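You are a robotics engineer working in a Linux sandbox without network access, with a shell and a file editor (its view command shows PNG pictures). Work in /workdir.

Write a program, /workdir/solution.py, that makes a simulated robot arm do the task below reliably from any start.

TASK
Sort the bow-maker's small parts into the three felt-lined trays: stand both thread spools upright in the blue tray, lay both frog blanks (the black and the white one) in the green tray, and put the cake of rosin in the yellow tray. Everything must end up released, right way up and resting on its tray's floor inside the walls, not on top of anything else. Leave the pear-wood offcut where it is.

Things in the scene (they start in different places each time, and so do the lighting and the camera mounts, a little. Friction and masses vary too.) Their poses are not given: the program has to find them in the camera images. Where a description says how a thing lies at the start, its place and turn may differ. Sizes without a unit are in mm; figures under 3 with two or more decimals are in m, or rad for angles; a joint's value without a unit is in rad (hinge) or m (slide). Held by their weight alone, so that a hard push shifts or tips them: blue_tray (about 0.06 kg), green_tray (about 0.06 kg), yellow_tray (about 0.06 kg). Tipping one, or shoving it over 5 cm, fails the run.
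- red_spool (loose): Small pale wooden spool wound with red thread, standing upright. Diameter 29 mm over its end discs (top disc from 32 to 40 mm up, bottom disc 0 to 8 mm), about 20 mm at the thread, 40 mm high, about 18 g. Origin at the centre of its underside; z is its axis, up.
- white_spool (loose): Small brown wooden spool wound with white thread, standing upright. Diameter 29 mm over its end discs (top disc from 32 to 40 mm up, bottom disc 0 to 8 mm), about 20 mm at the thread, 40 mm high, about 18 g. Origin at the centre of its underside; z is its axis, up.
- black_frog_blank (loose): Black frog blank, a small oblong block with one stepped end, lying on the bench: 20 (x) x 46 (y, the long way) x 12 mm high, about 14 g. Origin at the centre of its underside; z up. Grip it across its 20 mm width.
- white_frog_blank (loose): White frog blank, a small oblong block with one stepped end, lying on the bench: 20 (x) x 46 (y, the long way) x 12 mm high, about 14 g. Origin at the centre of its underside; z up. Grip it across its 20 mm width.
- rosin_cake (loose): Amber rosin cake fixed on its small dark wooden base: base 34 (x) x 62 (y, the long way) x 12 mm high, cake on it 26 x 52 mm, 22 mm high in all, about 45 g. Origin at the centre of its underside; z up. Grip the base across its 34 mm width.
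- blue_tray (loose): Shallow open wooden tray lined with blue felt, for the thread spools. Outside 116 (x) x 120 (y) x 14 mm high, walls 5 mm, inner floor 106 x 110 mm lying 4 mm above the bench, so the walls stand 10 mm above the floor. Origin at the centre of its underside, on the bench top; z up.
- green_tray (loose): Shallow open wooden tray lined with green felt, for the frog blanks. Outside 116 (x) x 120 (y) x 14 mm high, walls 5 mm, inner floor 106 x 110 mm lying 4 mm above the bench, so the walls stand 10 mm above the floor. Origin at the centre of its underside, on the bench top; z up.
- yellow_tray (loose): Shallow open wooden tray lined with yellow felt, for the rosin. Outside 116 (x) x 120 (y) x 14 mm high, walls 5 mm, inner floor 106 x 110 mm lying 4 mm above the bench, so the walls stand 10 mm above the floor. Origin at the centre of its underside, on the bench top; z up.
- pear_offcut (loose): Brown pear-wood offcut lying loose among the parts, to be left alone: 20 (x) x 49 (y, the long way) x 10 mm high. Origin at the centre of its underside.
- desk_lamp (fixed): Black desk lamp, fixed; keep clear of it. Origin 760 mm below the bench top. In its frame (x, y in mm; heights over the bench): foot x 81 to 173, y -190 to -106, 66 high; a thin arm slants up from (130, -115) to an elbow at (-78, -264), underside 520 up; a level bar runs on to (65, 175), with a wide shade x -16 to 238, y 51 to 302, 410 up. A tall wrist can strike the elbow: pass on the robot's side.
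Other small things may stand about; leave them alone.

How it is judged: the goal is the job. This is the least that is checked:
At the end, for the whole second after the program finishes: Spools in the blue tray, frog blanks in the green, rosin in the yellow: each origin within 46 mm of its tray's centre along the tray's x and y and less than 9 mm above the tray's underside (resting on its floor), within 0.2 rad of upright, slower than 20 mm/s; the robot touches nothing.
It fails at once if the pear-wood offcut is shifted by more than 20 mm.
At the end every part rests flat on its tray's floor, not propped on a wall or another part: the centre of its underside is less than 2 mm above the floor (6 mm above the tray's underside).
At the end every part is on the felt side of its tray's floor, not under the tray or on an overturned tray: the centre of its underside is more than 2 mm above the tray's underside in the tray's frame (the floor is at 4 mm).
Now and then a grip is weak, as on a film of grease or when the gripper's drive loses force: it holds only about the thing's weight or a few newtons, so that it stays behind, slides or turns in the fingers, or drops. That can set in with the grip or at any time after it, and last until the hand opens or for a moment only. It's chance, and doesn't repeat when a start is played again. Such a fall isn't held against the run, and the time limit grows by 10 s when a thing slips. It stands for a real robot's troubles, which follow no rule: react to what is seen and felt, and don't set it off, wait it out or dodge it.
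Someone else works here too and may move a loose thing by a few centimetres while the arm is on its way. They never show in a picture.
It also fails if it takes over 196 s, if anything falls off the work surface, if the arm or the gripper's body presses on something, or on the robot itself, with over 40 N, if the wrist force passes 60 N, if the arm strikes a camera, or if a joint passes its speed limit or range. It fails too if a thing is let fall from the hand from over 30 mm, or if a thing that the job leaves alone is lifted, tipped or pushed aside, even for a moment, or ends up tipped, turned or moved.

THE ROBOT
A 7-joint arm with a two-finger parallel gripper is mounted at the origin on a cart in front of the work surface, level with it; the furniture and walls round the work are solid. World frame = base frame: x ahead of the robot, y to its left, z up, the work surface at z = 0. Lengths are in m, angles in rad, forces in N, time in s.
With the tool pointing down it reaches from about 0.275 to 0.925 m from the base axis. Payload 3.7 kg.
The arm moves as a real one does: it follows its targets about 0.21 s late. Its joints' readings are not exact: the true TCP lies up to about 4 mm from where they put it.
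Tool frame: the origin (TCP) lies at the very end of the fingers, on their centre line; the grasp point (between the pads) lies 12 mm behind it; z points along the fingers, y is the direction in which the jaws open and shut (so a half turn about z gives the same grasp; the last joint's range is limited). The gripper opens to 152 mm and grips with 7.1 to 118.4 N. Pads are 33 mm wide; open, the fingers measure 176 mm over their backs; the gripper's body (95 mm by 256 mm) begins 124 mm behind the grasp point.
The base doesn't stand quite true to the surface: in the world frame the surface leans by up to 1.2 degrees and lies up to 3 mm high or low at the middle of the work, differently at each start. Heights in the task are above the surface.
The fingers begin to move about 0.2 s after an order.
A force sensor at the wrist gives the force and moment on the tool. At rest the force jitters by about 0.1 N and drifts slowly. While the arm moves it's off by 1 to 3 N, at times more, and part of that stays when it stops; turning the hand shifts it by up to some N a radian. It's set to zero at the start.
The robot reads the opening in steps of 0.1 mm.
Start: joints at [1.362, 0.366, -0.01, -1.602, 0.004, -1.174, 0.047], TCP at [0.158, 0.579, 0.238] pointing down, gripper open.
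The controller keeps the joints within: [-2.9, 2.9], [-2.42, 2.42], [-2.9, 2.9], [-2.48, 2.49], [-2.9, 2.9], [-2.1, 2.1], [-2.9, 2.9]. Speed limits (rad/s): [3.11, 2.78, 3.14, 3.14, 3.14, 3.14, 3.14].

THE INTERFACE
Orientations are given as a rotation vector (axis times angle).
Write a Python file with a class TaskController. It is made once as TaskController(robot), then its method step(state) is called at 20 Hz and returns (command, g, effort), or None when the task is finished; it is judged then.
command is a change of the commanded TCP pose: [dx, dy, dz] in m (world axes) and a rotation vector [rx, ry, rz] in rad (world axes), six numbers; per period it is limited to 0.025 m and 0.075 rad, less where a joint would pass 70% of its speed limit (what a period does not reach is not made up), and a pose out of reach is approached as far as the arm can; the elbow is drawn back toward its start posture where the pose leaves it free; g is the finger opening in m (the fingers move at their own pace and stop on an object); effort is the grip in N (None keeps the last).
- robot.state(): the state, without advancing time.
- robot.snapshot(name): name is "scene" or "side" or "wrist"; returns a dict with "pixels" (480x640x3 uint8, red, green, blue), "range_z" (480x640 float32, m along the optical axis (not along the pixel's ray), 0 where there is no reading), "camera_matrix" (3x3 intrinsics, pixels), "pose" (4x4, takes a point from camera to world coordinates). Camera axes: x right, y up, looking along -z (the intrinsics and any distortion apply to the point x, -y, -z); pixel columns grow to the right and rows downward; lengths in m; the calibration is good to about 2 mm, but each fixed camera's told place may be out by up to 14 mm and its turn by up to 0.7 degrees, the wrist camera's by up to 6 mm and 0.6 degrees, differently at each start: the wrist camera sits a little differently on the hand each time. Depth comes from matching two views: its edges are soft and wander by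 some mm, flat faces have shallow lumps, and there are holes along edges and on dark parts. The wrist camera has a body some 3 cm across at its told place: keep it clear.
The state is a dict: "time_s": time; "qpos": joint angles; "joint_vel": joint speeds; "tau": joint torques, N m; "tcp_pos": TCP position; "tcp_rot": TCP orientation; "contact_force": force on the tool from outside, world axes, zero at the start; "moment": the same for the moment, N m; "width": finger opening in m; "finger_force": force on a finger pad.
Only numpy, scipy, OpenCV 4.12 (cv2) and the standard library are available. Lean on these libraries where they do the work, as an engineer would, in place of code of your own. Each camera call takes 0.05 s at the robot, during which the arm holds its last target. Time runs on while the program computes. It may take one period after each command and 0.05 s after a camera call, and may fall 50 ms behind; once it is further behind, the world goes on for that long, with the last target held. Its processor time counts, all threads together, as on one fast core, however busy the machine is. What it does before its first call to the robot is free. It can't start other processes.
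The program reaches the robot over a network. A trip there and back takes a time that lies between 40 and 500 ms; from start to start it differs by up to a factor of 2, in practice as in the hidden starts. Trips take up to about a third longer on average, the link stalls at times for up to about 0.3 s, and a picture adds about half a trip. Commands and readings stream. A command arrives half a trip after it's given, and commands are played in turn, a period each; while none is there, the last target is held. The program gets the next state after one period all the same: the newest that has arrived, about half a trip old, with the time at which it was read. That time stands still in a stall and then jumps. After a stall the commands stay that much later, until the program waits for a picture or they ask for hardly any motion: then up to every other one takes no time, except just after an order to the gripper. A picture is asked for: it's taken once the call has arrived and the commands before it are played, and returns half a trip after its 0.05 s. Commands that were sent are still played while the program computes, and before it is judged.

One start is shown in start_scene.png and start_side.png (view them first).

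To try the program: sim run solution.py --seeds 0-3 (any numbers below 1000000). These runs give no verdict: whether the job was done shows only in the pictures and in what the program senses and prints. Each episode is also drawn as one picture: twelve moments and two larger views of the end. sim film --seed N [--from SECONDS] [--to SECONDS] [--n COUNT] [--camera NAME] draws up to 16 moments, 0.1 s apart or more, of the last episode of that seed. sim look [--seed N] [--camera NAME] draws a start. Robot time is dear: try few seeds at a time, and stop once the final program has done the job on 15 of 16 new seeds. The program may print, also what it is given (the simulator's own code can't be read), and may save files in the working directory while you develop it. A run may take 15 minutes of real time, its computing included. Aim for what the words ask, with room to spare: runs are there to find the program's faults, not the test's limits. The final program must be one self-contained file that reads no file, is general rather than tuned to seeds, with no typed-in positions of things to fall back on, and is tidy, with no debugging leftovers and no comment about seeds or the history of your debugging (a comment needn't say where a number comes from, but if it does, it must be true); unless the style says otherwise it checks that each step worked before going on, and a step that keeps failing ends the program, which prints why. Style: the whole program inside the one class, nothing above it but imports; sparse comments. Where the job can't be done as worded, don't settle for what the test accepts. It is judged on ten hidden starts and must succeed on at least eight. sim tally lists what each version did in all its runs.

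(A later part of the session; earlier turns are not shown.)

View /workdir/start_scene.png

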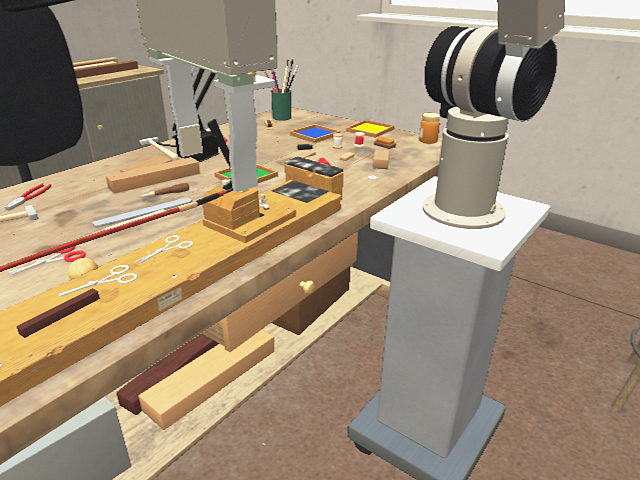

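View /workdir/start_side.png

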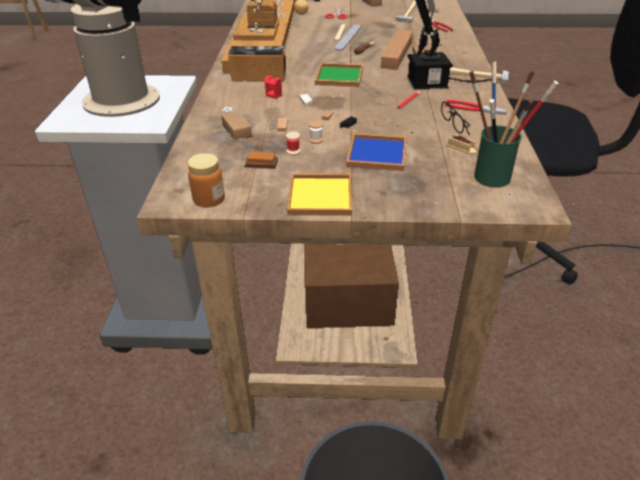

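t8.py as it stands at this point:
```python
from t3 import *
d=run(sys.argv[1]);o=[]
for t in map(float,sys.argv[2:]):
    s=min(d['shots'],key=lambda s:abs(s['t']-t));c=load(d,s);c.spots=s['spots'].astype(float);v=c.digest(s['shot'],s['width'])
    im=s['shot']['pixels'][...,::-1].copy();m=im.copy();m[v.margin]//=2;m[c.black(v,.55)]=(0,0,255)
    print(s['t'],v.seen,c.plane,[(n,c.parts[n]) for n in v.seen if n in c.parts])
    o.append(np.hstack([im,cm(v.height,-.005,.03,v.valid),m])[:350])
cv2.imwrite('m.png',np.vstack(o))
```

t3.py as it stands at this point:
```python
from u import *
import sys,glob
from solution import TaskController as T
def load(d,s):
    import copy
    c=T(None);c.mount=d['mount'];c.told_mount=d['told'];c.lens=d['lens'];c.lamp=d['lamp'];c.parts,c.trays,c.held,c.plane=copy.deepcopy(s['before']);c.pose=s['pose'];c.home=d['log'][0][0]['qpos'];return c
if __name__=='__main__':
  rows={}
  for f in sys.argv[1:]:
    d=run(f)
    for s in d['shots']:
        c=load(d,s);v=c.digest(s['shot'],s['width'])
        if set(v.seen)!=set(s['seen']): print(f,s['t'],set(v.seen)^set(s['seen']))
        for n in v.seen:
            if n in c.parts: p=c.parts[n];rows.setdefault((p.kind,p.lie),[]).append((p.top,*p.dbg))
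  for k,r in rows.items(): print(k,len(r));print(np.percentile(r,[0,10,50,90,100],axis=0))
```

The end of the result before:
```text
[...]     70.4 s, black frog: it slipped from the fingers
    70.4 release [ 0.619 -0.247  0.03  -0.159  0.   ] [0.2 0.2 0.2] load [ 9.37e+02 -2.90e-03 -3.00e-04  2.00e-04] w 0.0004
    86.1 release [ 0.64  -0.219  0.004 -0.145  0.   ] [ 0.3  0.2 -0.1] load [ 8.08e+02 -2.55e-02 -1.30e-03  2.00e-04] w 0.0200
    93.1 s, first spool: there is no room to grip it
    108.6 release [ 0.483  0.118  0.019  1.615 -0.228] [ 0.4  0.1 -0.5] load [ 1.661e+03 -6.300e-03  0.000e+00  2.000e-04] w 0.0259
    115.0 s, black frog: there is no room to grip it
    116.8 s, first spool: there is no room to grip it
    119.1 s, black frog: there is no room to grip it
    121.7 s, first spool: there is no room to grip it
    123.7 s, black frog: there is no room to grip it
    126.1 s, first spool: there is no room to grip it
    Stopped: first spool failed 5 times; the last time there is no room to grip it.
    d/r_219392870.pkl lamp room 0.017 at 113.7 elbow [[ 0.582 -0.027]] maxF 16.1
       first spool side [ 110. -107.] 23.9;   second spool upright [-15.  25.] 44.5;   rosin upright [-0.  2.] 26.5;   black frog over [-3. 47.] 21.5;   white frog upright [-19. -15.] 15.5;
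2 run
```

```bash
cd /workdir; python3 t8.py d/r_219392983.pkl 20 91 116; cp m.png m2.png; python3 t8.py d/r_219392870.pkl 23 93 115 119
```

View /workdir/m2.png

View /workdir/m.png

```text
19.325 {'blue', 'white frog', 'first spool', 'black frog', 'green'} [ 0.011  -0.0063 -0.0057] [('white frog', namespace(kind='white frog', xy=array([ 0.5098, -0.2156]), yaw=np.float64(1.452016545858218), top=np.float64(0.011410303049930345), lie='upright', size=(0.046, 0.02, 0.012), dbg=(np.float64(0.045486083984375), np.float64(0.020348989486694335), np.float64(0.020213932037353517), np.float64(-6.995297263089884), np.float64(0.8771896376702265)))), ('first spool', namespace(kind='spool', xy=array([ 0.4831, -0.1135]), yaw=np.float64(0.293138036058116), top=np.float64(0.026243793445570228), lie='side', size=(0.04, 0.029, 0.029), dbg=(np.float64(0.03937915802001953), np.float64(0.025166006088256837), np.float32(1.5857143), np.float32(1.8898305), np.float32(2.344086), np.float32(1.15), np.float32(1.0254238), np.float32(0.8924731)))), ('black frog', namespace(kind='black frog', xy=array([ 0.4501, -0.0979]), yaw=np.float64(0.22789651488460008), top=np.float64(0.011540687747765033), lie='upright', size=(0.046, 0.02, 0.012), dbg=(np.float64(0.0449425048828125), np.float64(0.022984018325805666), np.float64(0.022995155334472658), np.float64(1.4909328363536811), np.float64(0.8063579628502907))))]
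91.0667 {'yellow', 'first spool', 'rosin'} [ 0.0171 -0.0158 -0.0098] [('first spool', namespace(kind='spool', xy=array([ 0.484 , -0.1134]), yaw=np.float64(0.3090454634338092), top=np.float64(0.026085171575029483), lie='side', size=(0.04, 0.029, 0.029), dbg=(np.float64(0.03942861938476563), np.float64(0.024247495651245118), np.float32(1.5357143), np.float32(1.838983), np.float32(2.2826087), np.float32(1.0142857), np.float32(0.94067794), np.float32(0.8369565)))), ('rosin', namespace(kind='rosin', xy=array([0.4234, 0.0373]), yaw=np.float64(2.7968925231658943), top=np.float64(0.02248691014805739), lie='upright', size=(0.062, 0.034, 0.022), dbg=(np.float64(0.051456241607666015), np.float64(0.026373044967651367), np.float32(1.0785714), np.float32(0.80508476), np.float32(0.48913044), np.float32(1.0785714), np.float32(0.80508476), np.float32(0.48913044))))]
115.7417 {'yellow', 'first spool'} [ 0.0171 -0.0159 -0.0098] [('first spool', namespace(kind='spool', xy=array([ 0.4844, -0.1134]), yaw=np.float64(0.3196210758595956), top=np.float64(0.026328435635497572), lie='side', size=(0.04, 0.029, 0.029), dbg=(np.float64(0.041085914611816404), np.float64(0.024580127716064454), np.float32(1.5285715), np.float32(1.8461539), np.float32(2.2967033), np.float32(1.05), np.float32(0.96581197), np.float32(0.8901099))))]
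23.05 {'black frog', 'blue', 'green'} [-0.0052  0.     -0.0032] [('black frog', namespace(kind='black frog', xy=array([ 0.5068, -0.2732]), yaw=np.float64(2.3582434597560247), top=np.float64(0.011466755059609124), lie='upright', size=(0.046, 0.02, 0.012), dbg=(np.float64(0.049250747680664064), np.float64(0.02129156494140625), np.float64(0.02063435173034668), np.float64(-9.421968413959343), np.float64(0.8760327959833478))))]
93.0583 {'second spool', 'first spool', 'green', 'blue', 'black frog'} [-0.0051  0.0134  0.0019] [('second spool', namespace(kind='spool', xy=array([ 0.4712, -0.3951]), yaw=np.float64(0.5812740563778179), top=np.float64(0.0445328408220835), lie='upright', size=(0.029, 0.029, 0.04), dbg=(np.float64(0.02766985321044922), np.float64(0.025725015640258787), np.float32(1.5035461), np.float32(1.5916667), np.float32(1.6526315), np.float32(1.5106384), np.float32(1.5916667), np.float32(1.6631579)))), ('first spool', namespace(kind='spool', xy=array([ 0.6129, -0.2793]), yaw=np.float64(3.0437369298637034), top=np.float64(0.023923209385863523), lie='side', size=(0.04, 0.029, 0.029), dbg=(np.float64(0.03925613784790039), np.float64(0.014121086120605468), np.float32(0.22695035), np.float32(0.28333333), np.float32(0.29473683), np.float32(0.23404256), np.float32(0.29166666), np.float32(0.30526316)))), ('black frog', namespace(kind='black frog', xy=array([ 0.6149, -0.2767]), yaw=np.float64(2.988582064739836), top=np.float64(0.02162629301655812), lie='upright', size=(0.046, 0.02, 0.012), dbg=(np.float64(0.043396644592285157), np.float64(0.019188919067382813), np.float64(0.018912944793701172), np.float64(4.335359850725748), np.float64(0.8979907811933089))))]
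115.0333 {'white frog', 'black frog', 'first spool', 'green'} [-0.0047  0.0113 -0.0006] [('white frog', namespace(kind='white frog', xy=array([ 0.6404, -0.2188]), yaw=np.float64(2.9880771293971566), top=np.float64(0.015492715173459662), lie='upright', size=(0.046, 0.02, 0.012), dbg=(np.float64(0.04485869216918945), np.float64(0.01965992546081543), np.float64(0.019920230865478516), np.float64(-6.779139836463619), np.float64(0.9176324540972788)))), ('black frog', namespace(kind='black frog', xy=array([ 0.6151, -0.2777]), yaw=np.float64(2.987892838649723), top=np.float64(0.0213606080529572), lie='upright', size=(0.046, 0.02, 0.012), dbg=(np.float64(0.04360462188720703), np.float64(0.020191322326660155), np.float64(0.01865431594848633), np.float64(8.742249221749674), np.float64(0.9079843069040762)))), ('first spool', namespace(kind='spool', xy=array([ 0.6124, -0.2801]), yaw=np.float64(2.9819241620146375), top=np.float64(0.02404379893884773), lie='side', size=(0.04, 0.029, 0.029), dbg=(np.float64(0.03781438446044922), np.float64(0.015310226440429687), np.float32(0.23943663), np.float32(0.33333334), np.float32(0.33333334), np.float32(0.24647887), np.float32(0.34166667), np.float32(0.33333334))))]
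119.0583 {'white frog', 'black frog', 'first spool', 'green'} [-0.0047  0.0111 -0.0006] [('white frog', namespace(kind='white frog', xy=array([ 0.6403, -0.2186]), yaw=np.float64(2.982956669569261), top=np.float64(0.015552024336322462), lie='upright', size=(0.046, 0.02, 0.012), dbg=(np.float64(0.04529257583618164), np.float64(0.019663490295410157), np.float64(0.019926591873168944), np.float64(-6.935839535523098), np.float64(0.9101616064159413)))), ('black frog', namespace(kind='black frog', xy=array([ 0.6151, -0.2774]), yaw=np.float64(2.982814456767051), top=np.float64(0.021449397884549005), lie='upright', size=(0.046, 0.02, 0.012), dbg=(np.float64(0.043110492706298825), np.float64(0.020205366134643556), np.float64(0.01848370933532715), np.float64(10.214206919360086), np.float64(0.8988523506451696)))), ('first spool', namespace(kind='spool', xy=array([ 0.6113, -0.28  ]), yaw=np.float64(3.000183726554602), top=np.float64(0.02380210413914991), lie='side', size=(0.04, 0.029, 0.029), dbg=(np.float64(0.037405662536621094), np.float64(0.015320700645446777), np.float32(0.24647887), np.float32(0.33333334), np.float32(0.33333334), np.float32(0.2535211), np.float32(0.34166667), np.float32(0.33333334))))]
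```

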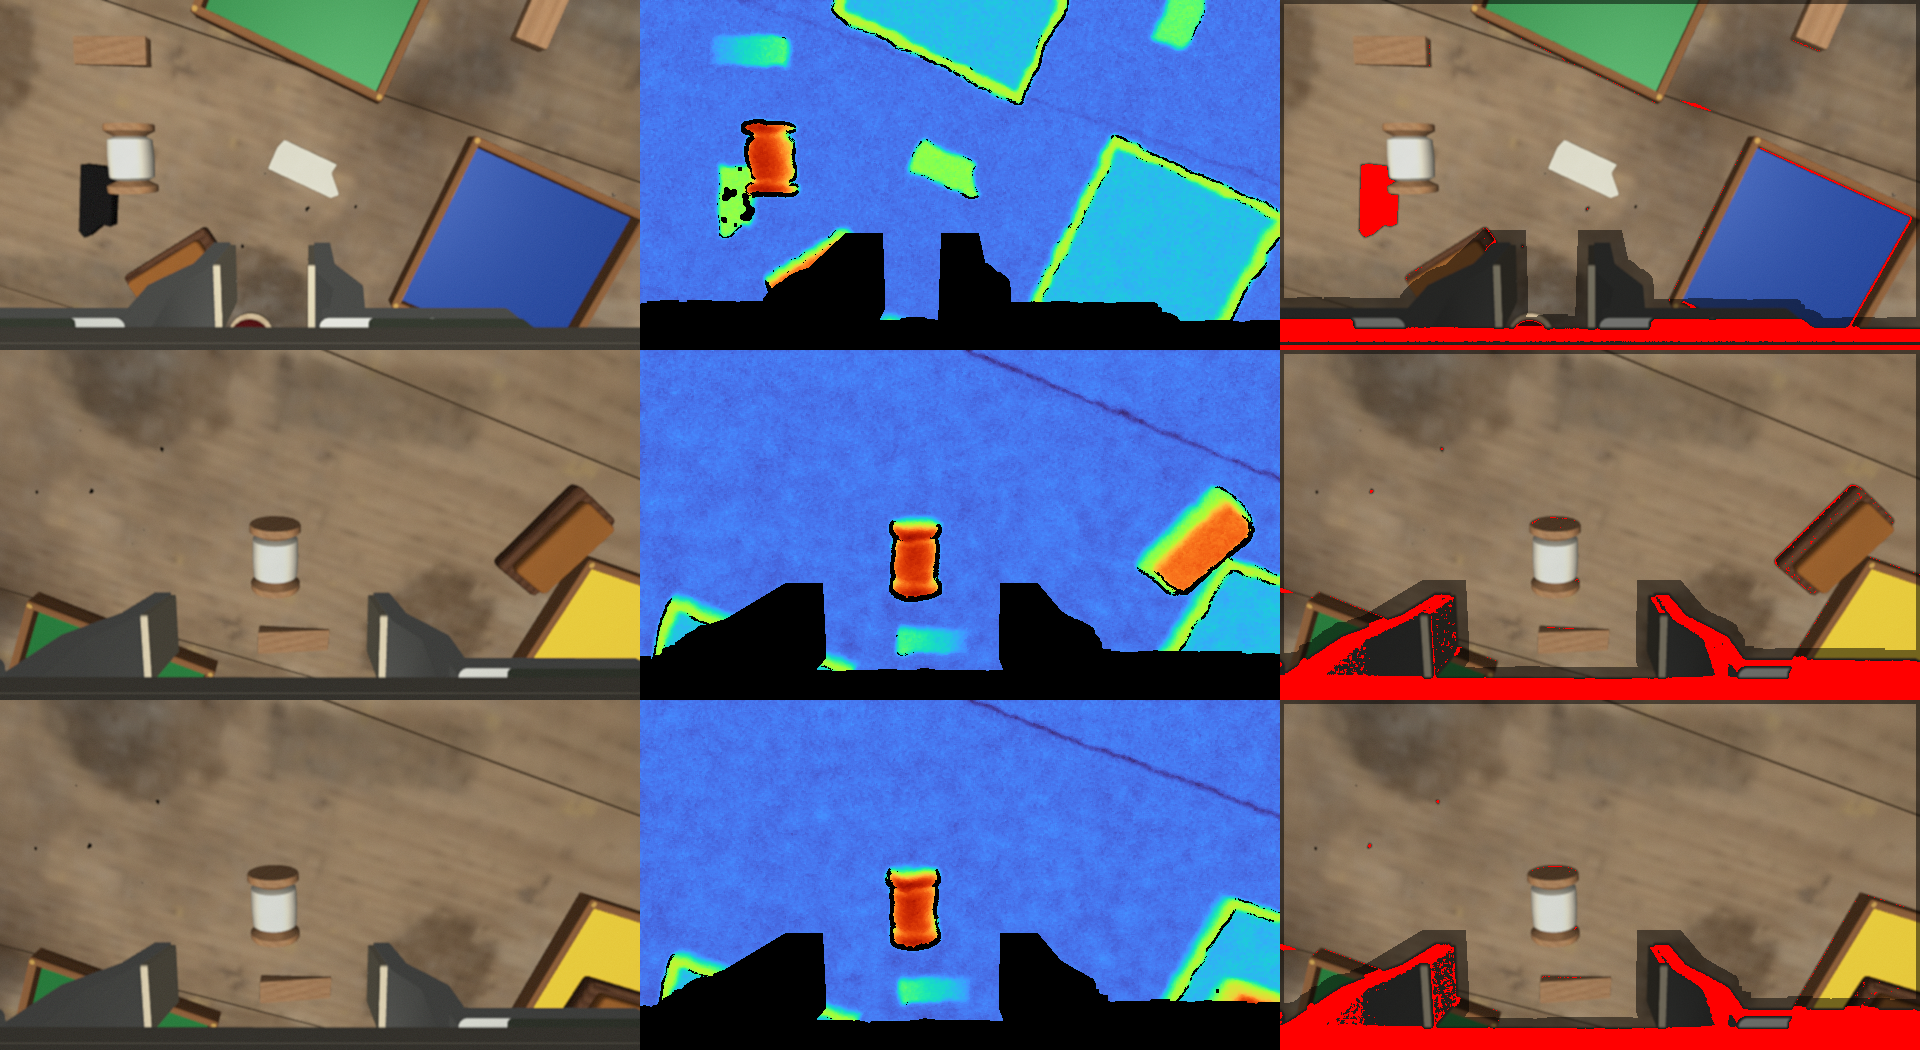

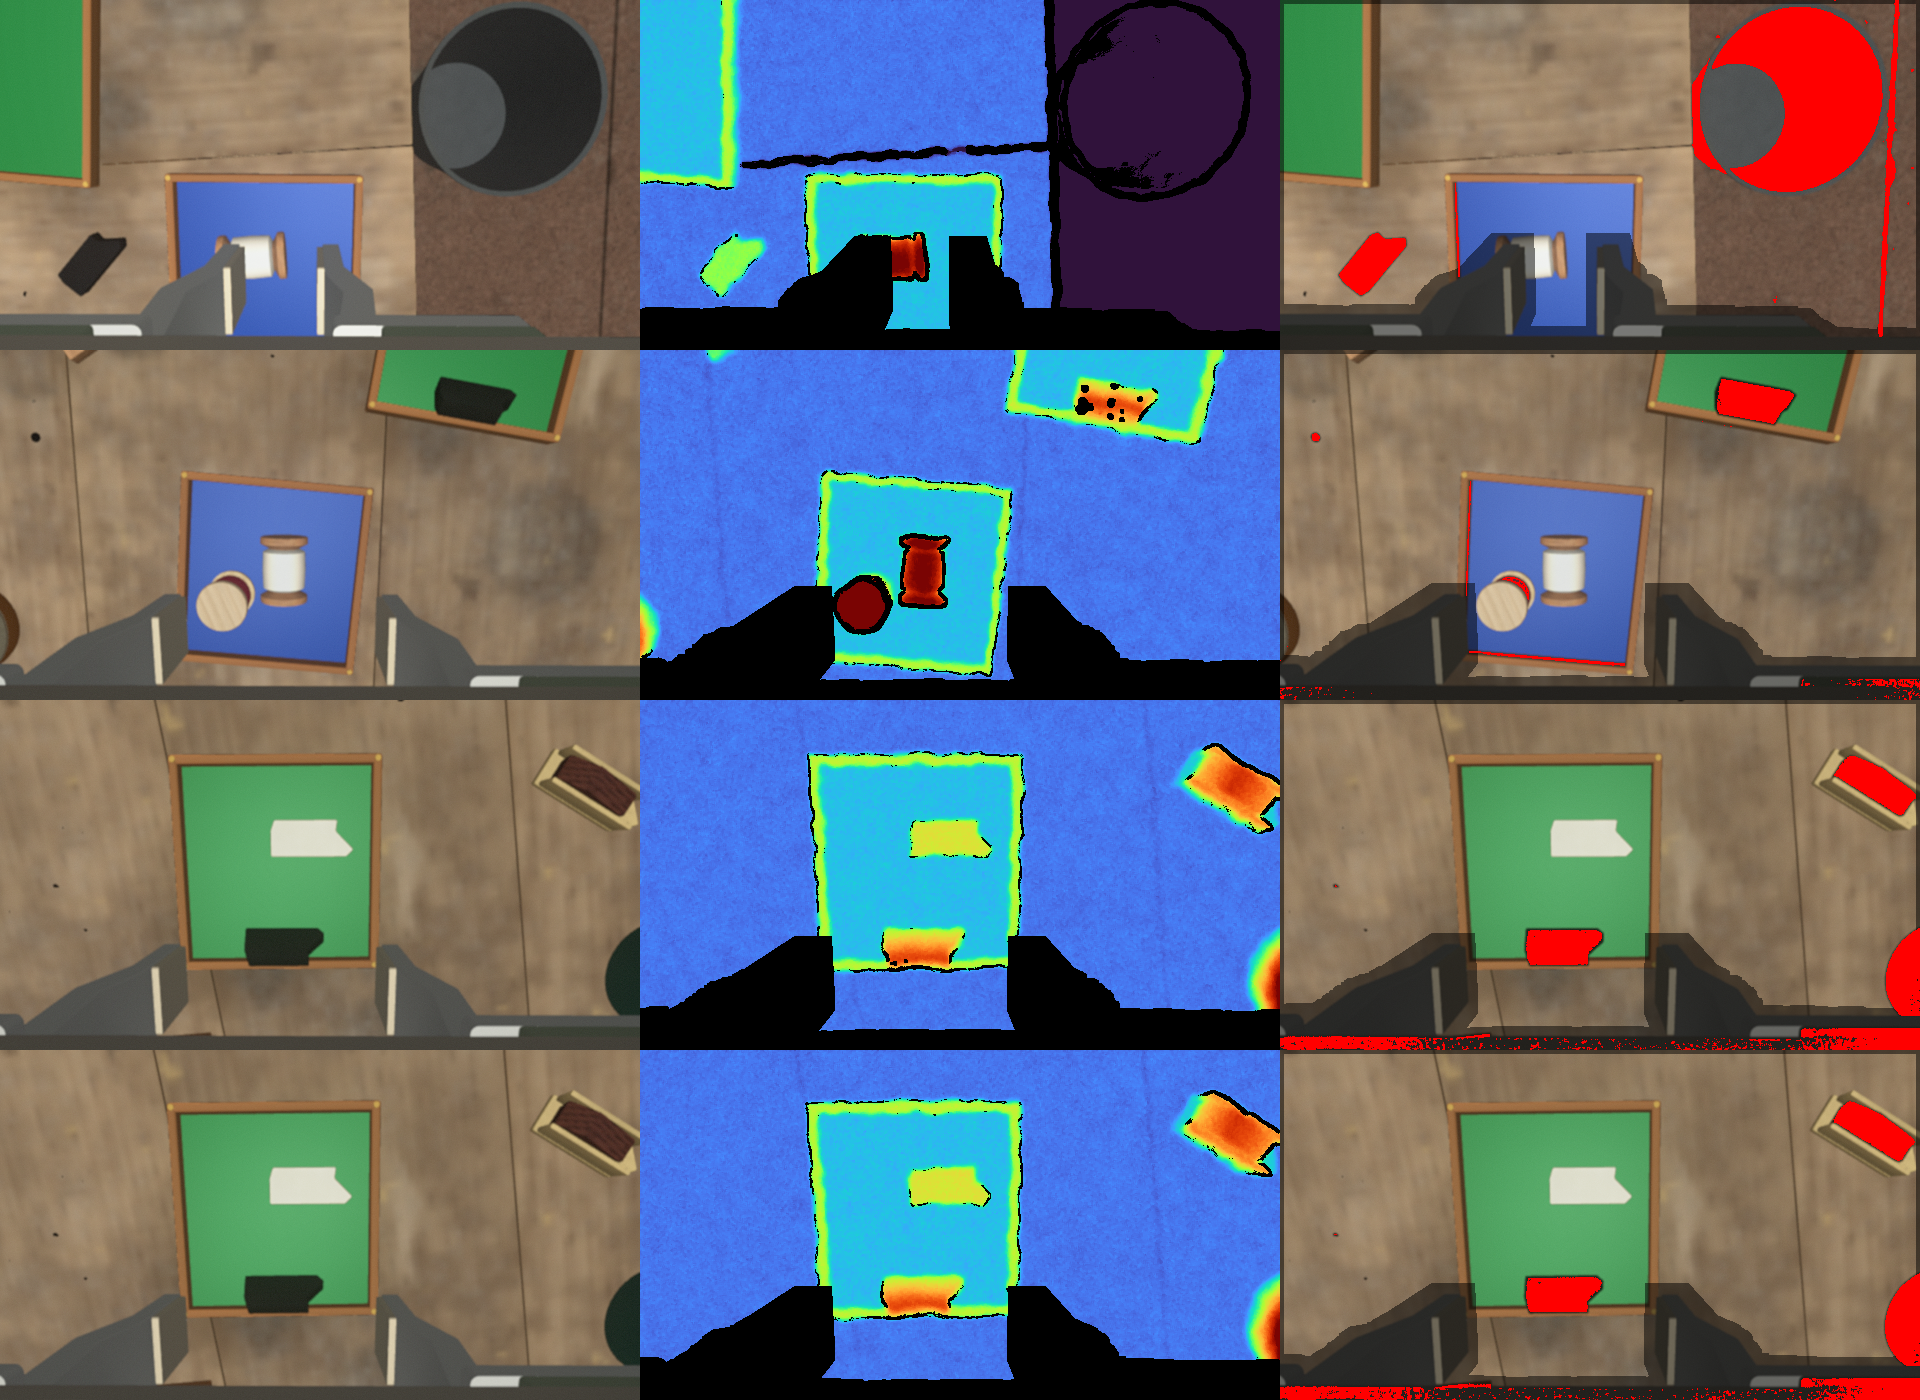

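```bash
cd /workdir; cat > t10.py <<'E'
from t3 import *
d=run(sys.argv[1])
for t in map(float,sys.argv[2:]):
    s=min(d['shots'],key=lambda s:abs(s['t']-t));c=load(d,s);print(c.parts['first spool']);v=c.digest(s['shot'],s['width'])
    for blob in c.blobs(v.valid&(v.height>.0185),200):
        h=v.height[blob];top=np.percentile(h,85);face=h>top-.007;flat=v.points[blob][face,:2];xy,(l,w),yaw=c.rectangle(flat);al=np.abs(c.local(flat,(*xy,yaw))[:,0])/l
        print(xy,'top %.4f l %.4f w %.4f'%(top,l,w),v.margin[blob].any(),[np.median(v.tone[blob][face][k],axis=0) for k in (al<.2,al>.35)])
E
python3 t10.py d/r_219392870.pkl 93 27 2>&1 | cut -c1-200; python3 t10.py d/r_218919722.pkl 31 55.6 | cut -c1-200; sed -n '/def plan_grasp/,/def headings/p' solution.py
```

```text
None
[ 0.6129 -0.2793] top 0.0239 l 0.0393 w 0.0141 False [array([0.227 , 0.2833, 0.2947], dtype=float32), array([0.234 , 0.2917, 0.3053], dtype=float32)]
[ 0.5062 -0.3767] top 0.0306 l 0.0393 w 0.0245 False [array([1.6028, 1.9   , 2.3263], dtype=float32), array([1.1667, 1.0333, 0.9895], dtype=float32)]
[ 0.4716 -0.3957] top 0.0445 l 0.0277 w 0.0257 False [array([1.5035, 1.5917, 1.6526], dtype=float32), array([1.5106, 1.5917, 1.6632], dtype=float32)]
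None
[ 0.8197 -0.3178] top 0.0404 l 0.0400 w 0.0115 True [array([0.1973, 0.371 , 0.3814], dtype=float32), array([0.2041, 0.379 , 0.3918], dtype=float32)]
[ 0.8003 -0.218 ] top 0.0240 l 0.0439 w 0.0198 False [array([0.5442, 0.3952, 0.4124], dtype=float32), array([0.619 , 0.5081, 0.4742], dtype=float32)]
[ 0.5072 -0.3801] top 0.0300 l 0.0412 w 0.0240 False [array([1.5442, 1.8468, 2.299 ], dtype=float32), array([1.0816, 0.9839, 0.9485], dtype=float32)]
[ 0.3025 -0.4215] top 0.0852 l 0.0487 w 0.0474 True [array([1.4694, 1.5403, 1.3711], dtype=float32), array([1.4626, 1.5323, 1.3711], dtype=float32)]
None
[ 0.3269 -0.4206] top 0.0641 l 0.0470 w 0.0140 True [array([0.8636, 0.6484, 0.4369], dtype=float32), array([0.8377, 0.6094, 0.3592], dtype=float32)]
[ 0.4931 -0.3869] top 0.0305 l 0.0397 w 0.0240 False [array([1.5325, 1.8438, 2.2718], dtype=float32), array([1.0974, 0.9766, 0.8592], dtype=float32)]
[ 0.492  -0.3158] top 0.0360 l 0.0163 w 0.0034 True [array([1.026 , 0.8828, 0.8544], dtype=float32), array([0.9156, 0.5312, 0.5825], dtype=float32)]
namespace(kind='spool', xy=array([ 0.4928, -0.3828]), yaw=np.float64(1.5457470330557748), top=np.float64(0.030419333923654365), lie='side', size=(0.04, 0.029, 0.029), dbg=(np.float64(0.041595077514648
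[ 0.3246 -0.4205] top 0.0801 l 0.0421 w 0.0125 True [array([1.3288, 1.3443, 1.1237], dtype=float32), array([0.6575, 0.6557, 0.5515], dtype=float32)]
[ 0.4932 -0.3858] top 0.0304 l 0.0384 w 0.0236 False [array([1.5616, 1.877 , 2.3299], dtype=float32), array([1.1301, 0.9918, 0.8866], dtype=float32)]
    def plan_grasp(self, part):
        """The most upright grip that has room at the part, at its tray and beside the lamp."""
        if part.lie == "upright":
            ways = [(part, tilt) for tilt in (0.0, 0.14, -0.14, 0.27, -0.27)]
            if part.kind != "spool":
                length, width, height = part.size
                ways.append((SimpleNamespace(**{**vars(part), "yaw": part.yaw + np.pi / 2,
                                                "size": (width, length, height)}), 0.0))
        else:
            ways = [(part, sign * tilt) for tilt in (np.pi / 4, 0.6, 0.95) for sign in (1, -1)]
        best = None
        for target, tilt in ways:
            grasp = self.best_grasp(target, tilt)
            grasp.arm_room = min(grasp.arm_room, self.plan_release(grasp).arm_room)
            grasp.merit = (min(grasp.arm_room, self.ARM_ROOM) + 10 * min(grasp.room, 0.003)
                           - 0.02 * (target is not part))
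            if best is None or grasp.merit > best.merit + 0.002:
                best = grasp
            if best.arm_room >= self.ARM_ROOM and best.room >= 0.003:
                break
        return best

    def best_grasp(self, part, tilt):
        """The best grip at one tilt. A fallen part is gripped so that a quarter turn rights it."""
        length, width, height = part.size
        base = part.top - height if part.top - height > 0.0025 else 0
        points = self.obstacles(part.xy, 0.11)
        points = points[~self.covers(part, points, 0.004)]
        turn, shifts = 0, [0, -0.007, 0.007, -0.013, 0.013]
        lifts = [lift for lift in (0, 0.003, 0.007, 0.014, 0.023) if lift < height - 0.008]
        yaws = self.headings(part.xy, part.yaw, np.pi, 2.8)
        if part.lie != "upright":
            turn, lifts = -np.sign(tilt) * np.pi / 2, [0]
            shifts = [np.sign(tilt) * (0.007 if height < 0.015 else -0.004 if part.kind == "spool" else 0)]
            if part.lie == "side":
                facing = self.local(part.xy, (*self.fell_from.get(part.kind, (0, 0)), part.yaw))[0]
                yaws = self.headings(part.xy, part.yaw + np.pi * (facing * turn < 0), 2 * np.pi, 3.15)
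        elif part.kind == "spool":
            shifts, yaws = [0], self.headings(part.xy, 0, np.pi / 12, 1.9)

        options = []
        for yaw in yaws:
            nearby = np.c_[self.local(points[:, :2], (*part.xy, yaw)), points[:, 2]]
            choices = []
            for shift, lift, gap in product(shifts, lifts, (0.009, 0.006, 0.004)):
                tip = base + self.TIP_GAP + lift
                room = self.finger_room(nearby - (shift, 0, 0), tip, width / 2 + gap, tilt)
                merit = (min(room, 0.008) + 0.2 * min(room, 0.015) + 0.6 * gap - 0.05 * (room < 0.001)
                         - 0.3 * abs(shift) - 0.012 * lift / height)
                choices.append((merit, room, shift, tip, gap))
            merit, room, shift, tip, gap = max(choices)
            z = self.ground(part.xy) + tip + self.FINGER_HALF * abs(np.sin(tilt))
            pose = self.backed(np.array([*part.xy, z, yaw, tilt]), -shift)
            centre = np.array([*part.xy, self.ground(part.xy) + base + height / 2])
            options.append(SimpleNamespace(
                kind=part.kind, size=part.size[::-1] if turn else part.size, pose=pose, room=room,
                merit=merit, turn=turn, tilt=tilt + turn, opening=width + 2 * gap,
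                offset=self.orientation(pose).inv().apply(centre - pose[:3])))
        return self.choose(options, height)

    def plan_release(self, held):
        """The place in the tray with most room; the first of a pair leaves room for the other."""
        colour = self.TRAY[held.kind]
        tray = self.trays[colour]
        length, width, height = held.size
        inside = [p for p in self.parts.values() if self.is_sorted(p) and self.TRAY[p.kind] == colour]
        spread = held.kind != "rosin" and not inside
        points = self.thin(self.obstacles(tray[:2], 0.10, above=self.FLOOR + 0.004), 0.004)
        if not self.held:
            for part in filter(None, self.parts.values()):
                points = points[self.is_sorted(part) | ~self.covers(part, points, 0.004)]
        grid = np.array(list(product(np.linspace(-0.03, 0.03, 13), repeat=2)))
        ahead, _, up = self.orientation((0, 0, 0, 0, held.tilt)).apply(held.offset)
        dip = self.FINGER_HALF * abs(np.sin(held.tilt))
        z = self.FLOOR + max(0.0015 + height / 2 - up, self.TIP_GAP + dip)
        bearing = np.arctan2(tray[1], tray[0])

        options = []
        for yaw in self.headings(tray[:2], tray[2], np.pi / 2, 2.6 if held.turn else 1.9):
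            flat = self.local(points[:, :2], (*tray[:2], yaw)) - grid[:, None]
            nearby = np.dstack([flat + (ahead, 0), np.broadcast_to(points[:, 2], flat.shape[:2])])
            rooms = np.minimum(self.finger_room(nearby, z - dip, width / 2 + 0.0045, held.tilt),
                               self.box_distance(flat, (length / 2, width / 2)).min(axis=1))
            merits = np.minimum(rooms, 0.008 if spread else 0.02) - 0.002 * abs(yaw - bearing)
            merits += (0.1 if spread else -0.01) * np.abs(grid).sum(axis=1) - 0.05 * (rooms < 0.001)
            for index in np.argsort(-merits)[:8]:
                xy = tray[:2] + self.turned(grid[index] - (ahead, 0), yaw)
                pose = np.array([*xy, self.ground(xy) + z, yaw, held.tilt])
                options.append(SimpleNamespace(pose=pose, room=rooms[index], merit=merits[index]))
        return self.choose(options, height + self.FLOOR)

    def choose(self, options, height):
        """Weighs the options' merits against the arm's room, below and above, and the way to go."""
        poses = np.array([option.pose for option in options])
        above = poses.copy()
        above[:, 2] = np.maximum(self.safe_heights(poses, self.WIDE), self.ground(poses) + height + self.HEADROOM)
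        rooms = self.arm_room(self.postures(np.vstack([poses, above]))).min(axis=1)
        for option, room in zip(options, rooms.reshape(2, -1).min(axis=0)):
            option.arm_room = room
            way = np.hypot(*(option.pose - self.pose)[:2])
            option.merit += (0.5 * min(room, self.ARM_ROOM) + 0.03 * min(room, 0.07) - 0.03 * (room < 0.003)
                             - (0.004 if way < 0.04 else 0.0007) * abs(option.pose[3] - self.pose[3])
                             - 0.03 * min(way, 0.04))
        return max(options, key=lambda option: option.merit)

    @staticmethod
    def headings(xy, yaw, step, sweep):
```

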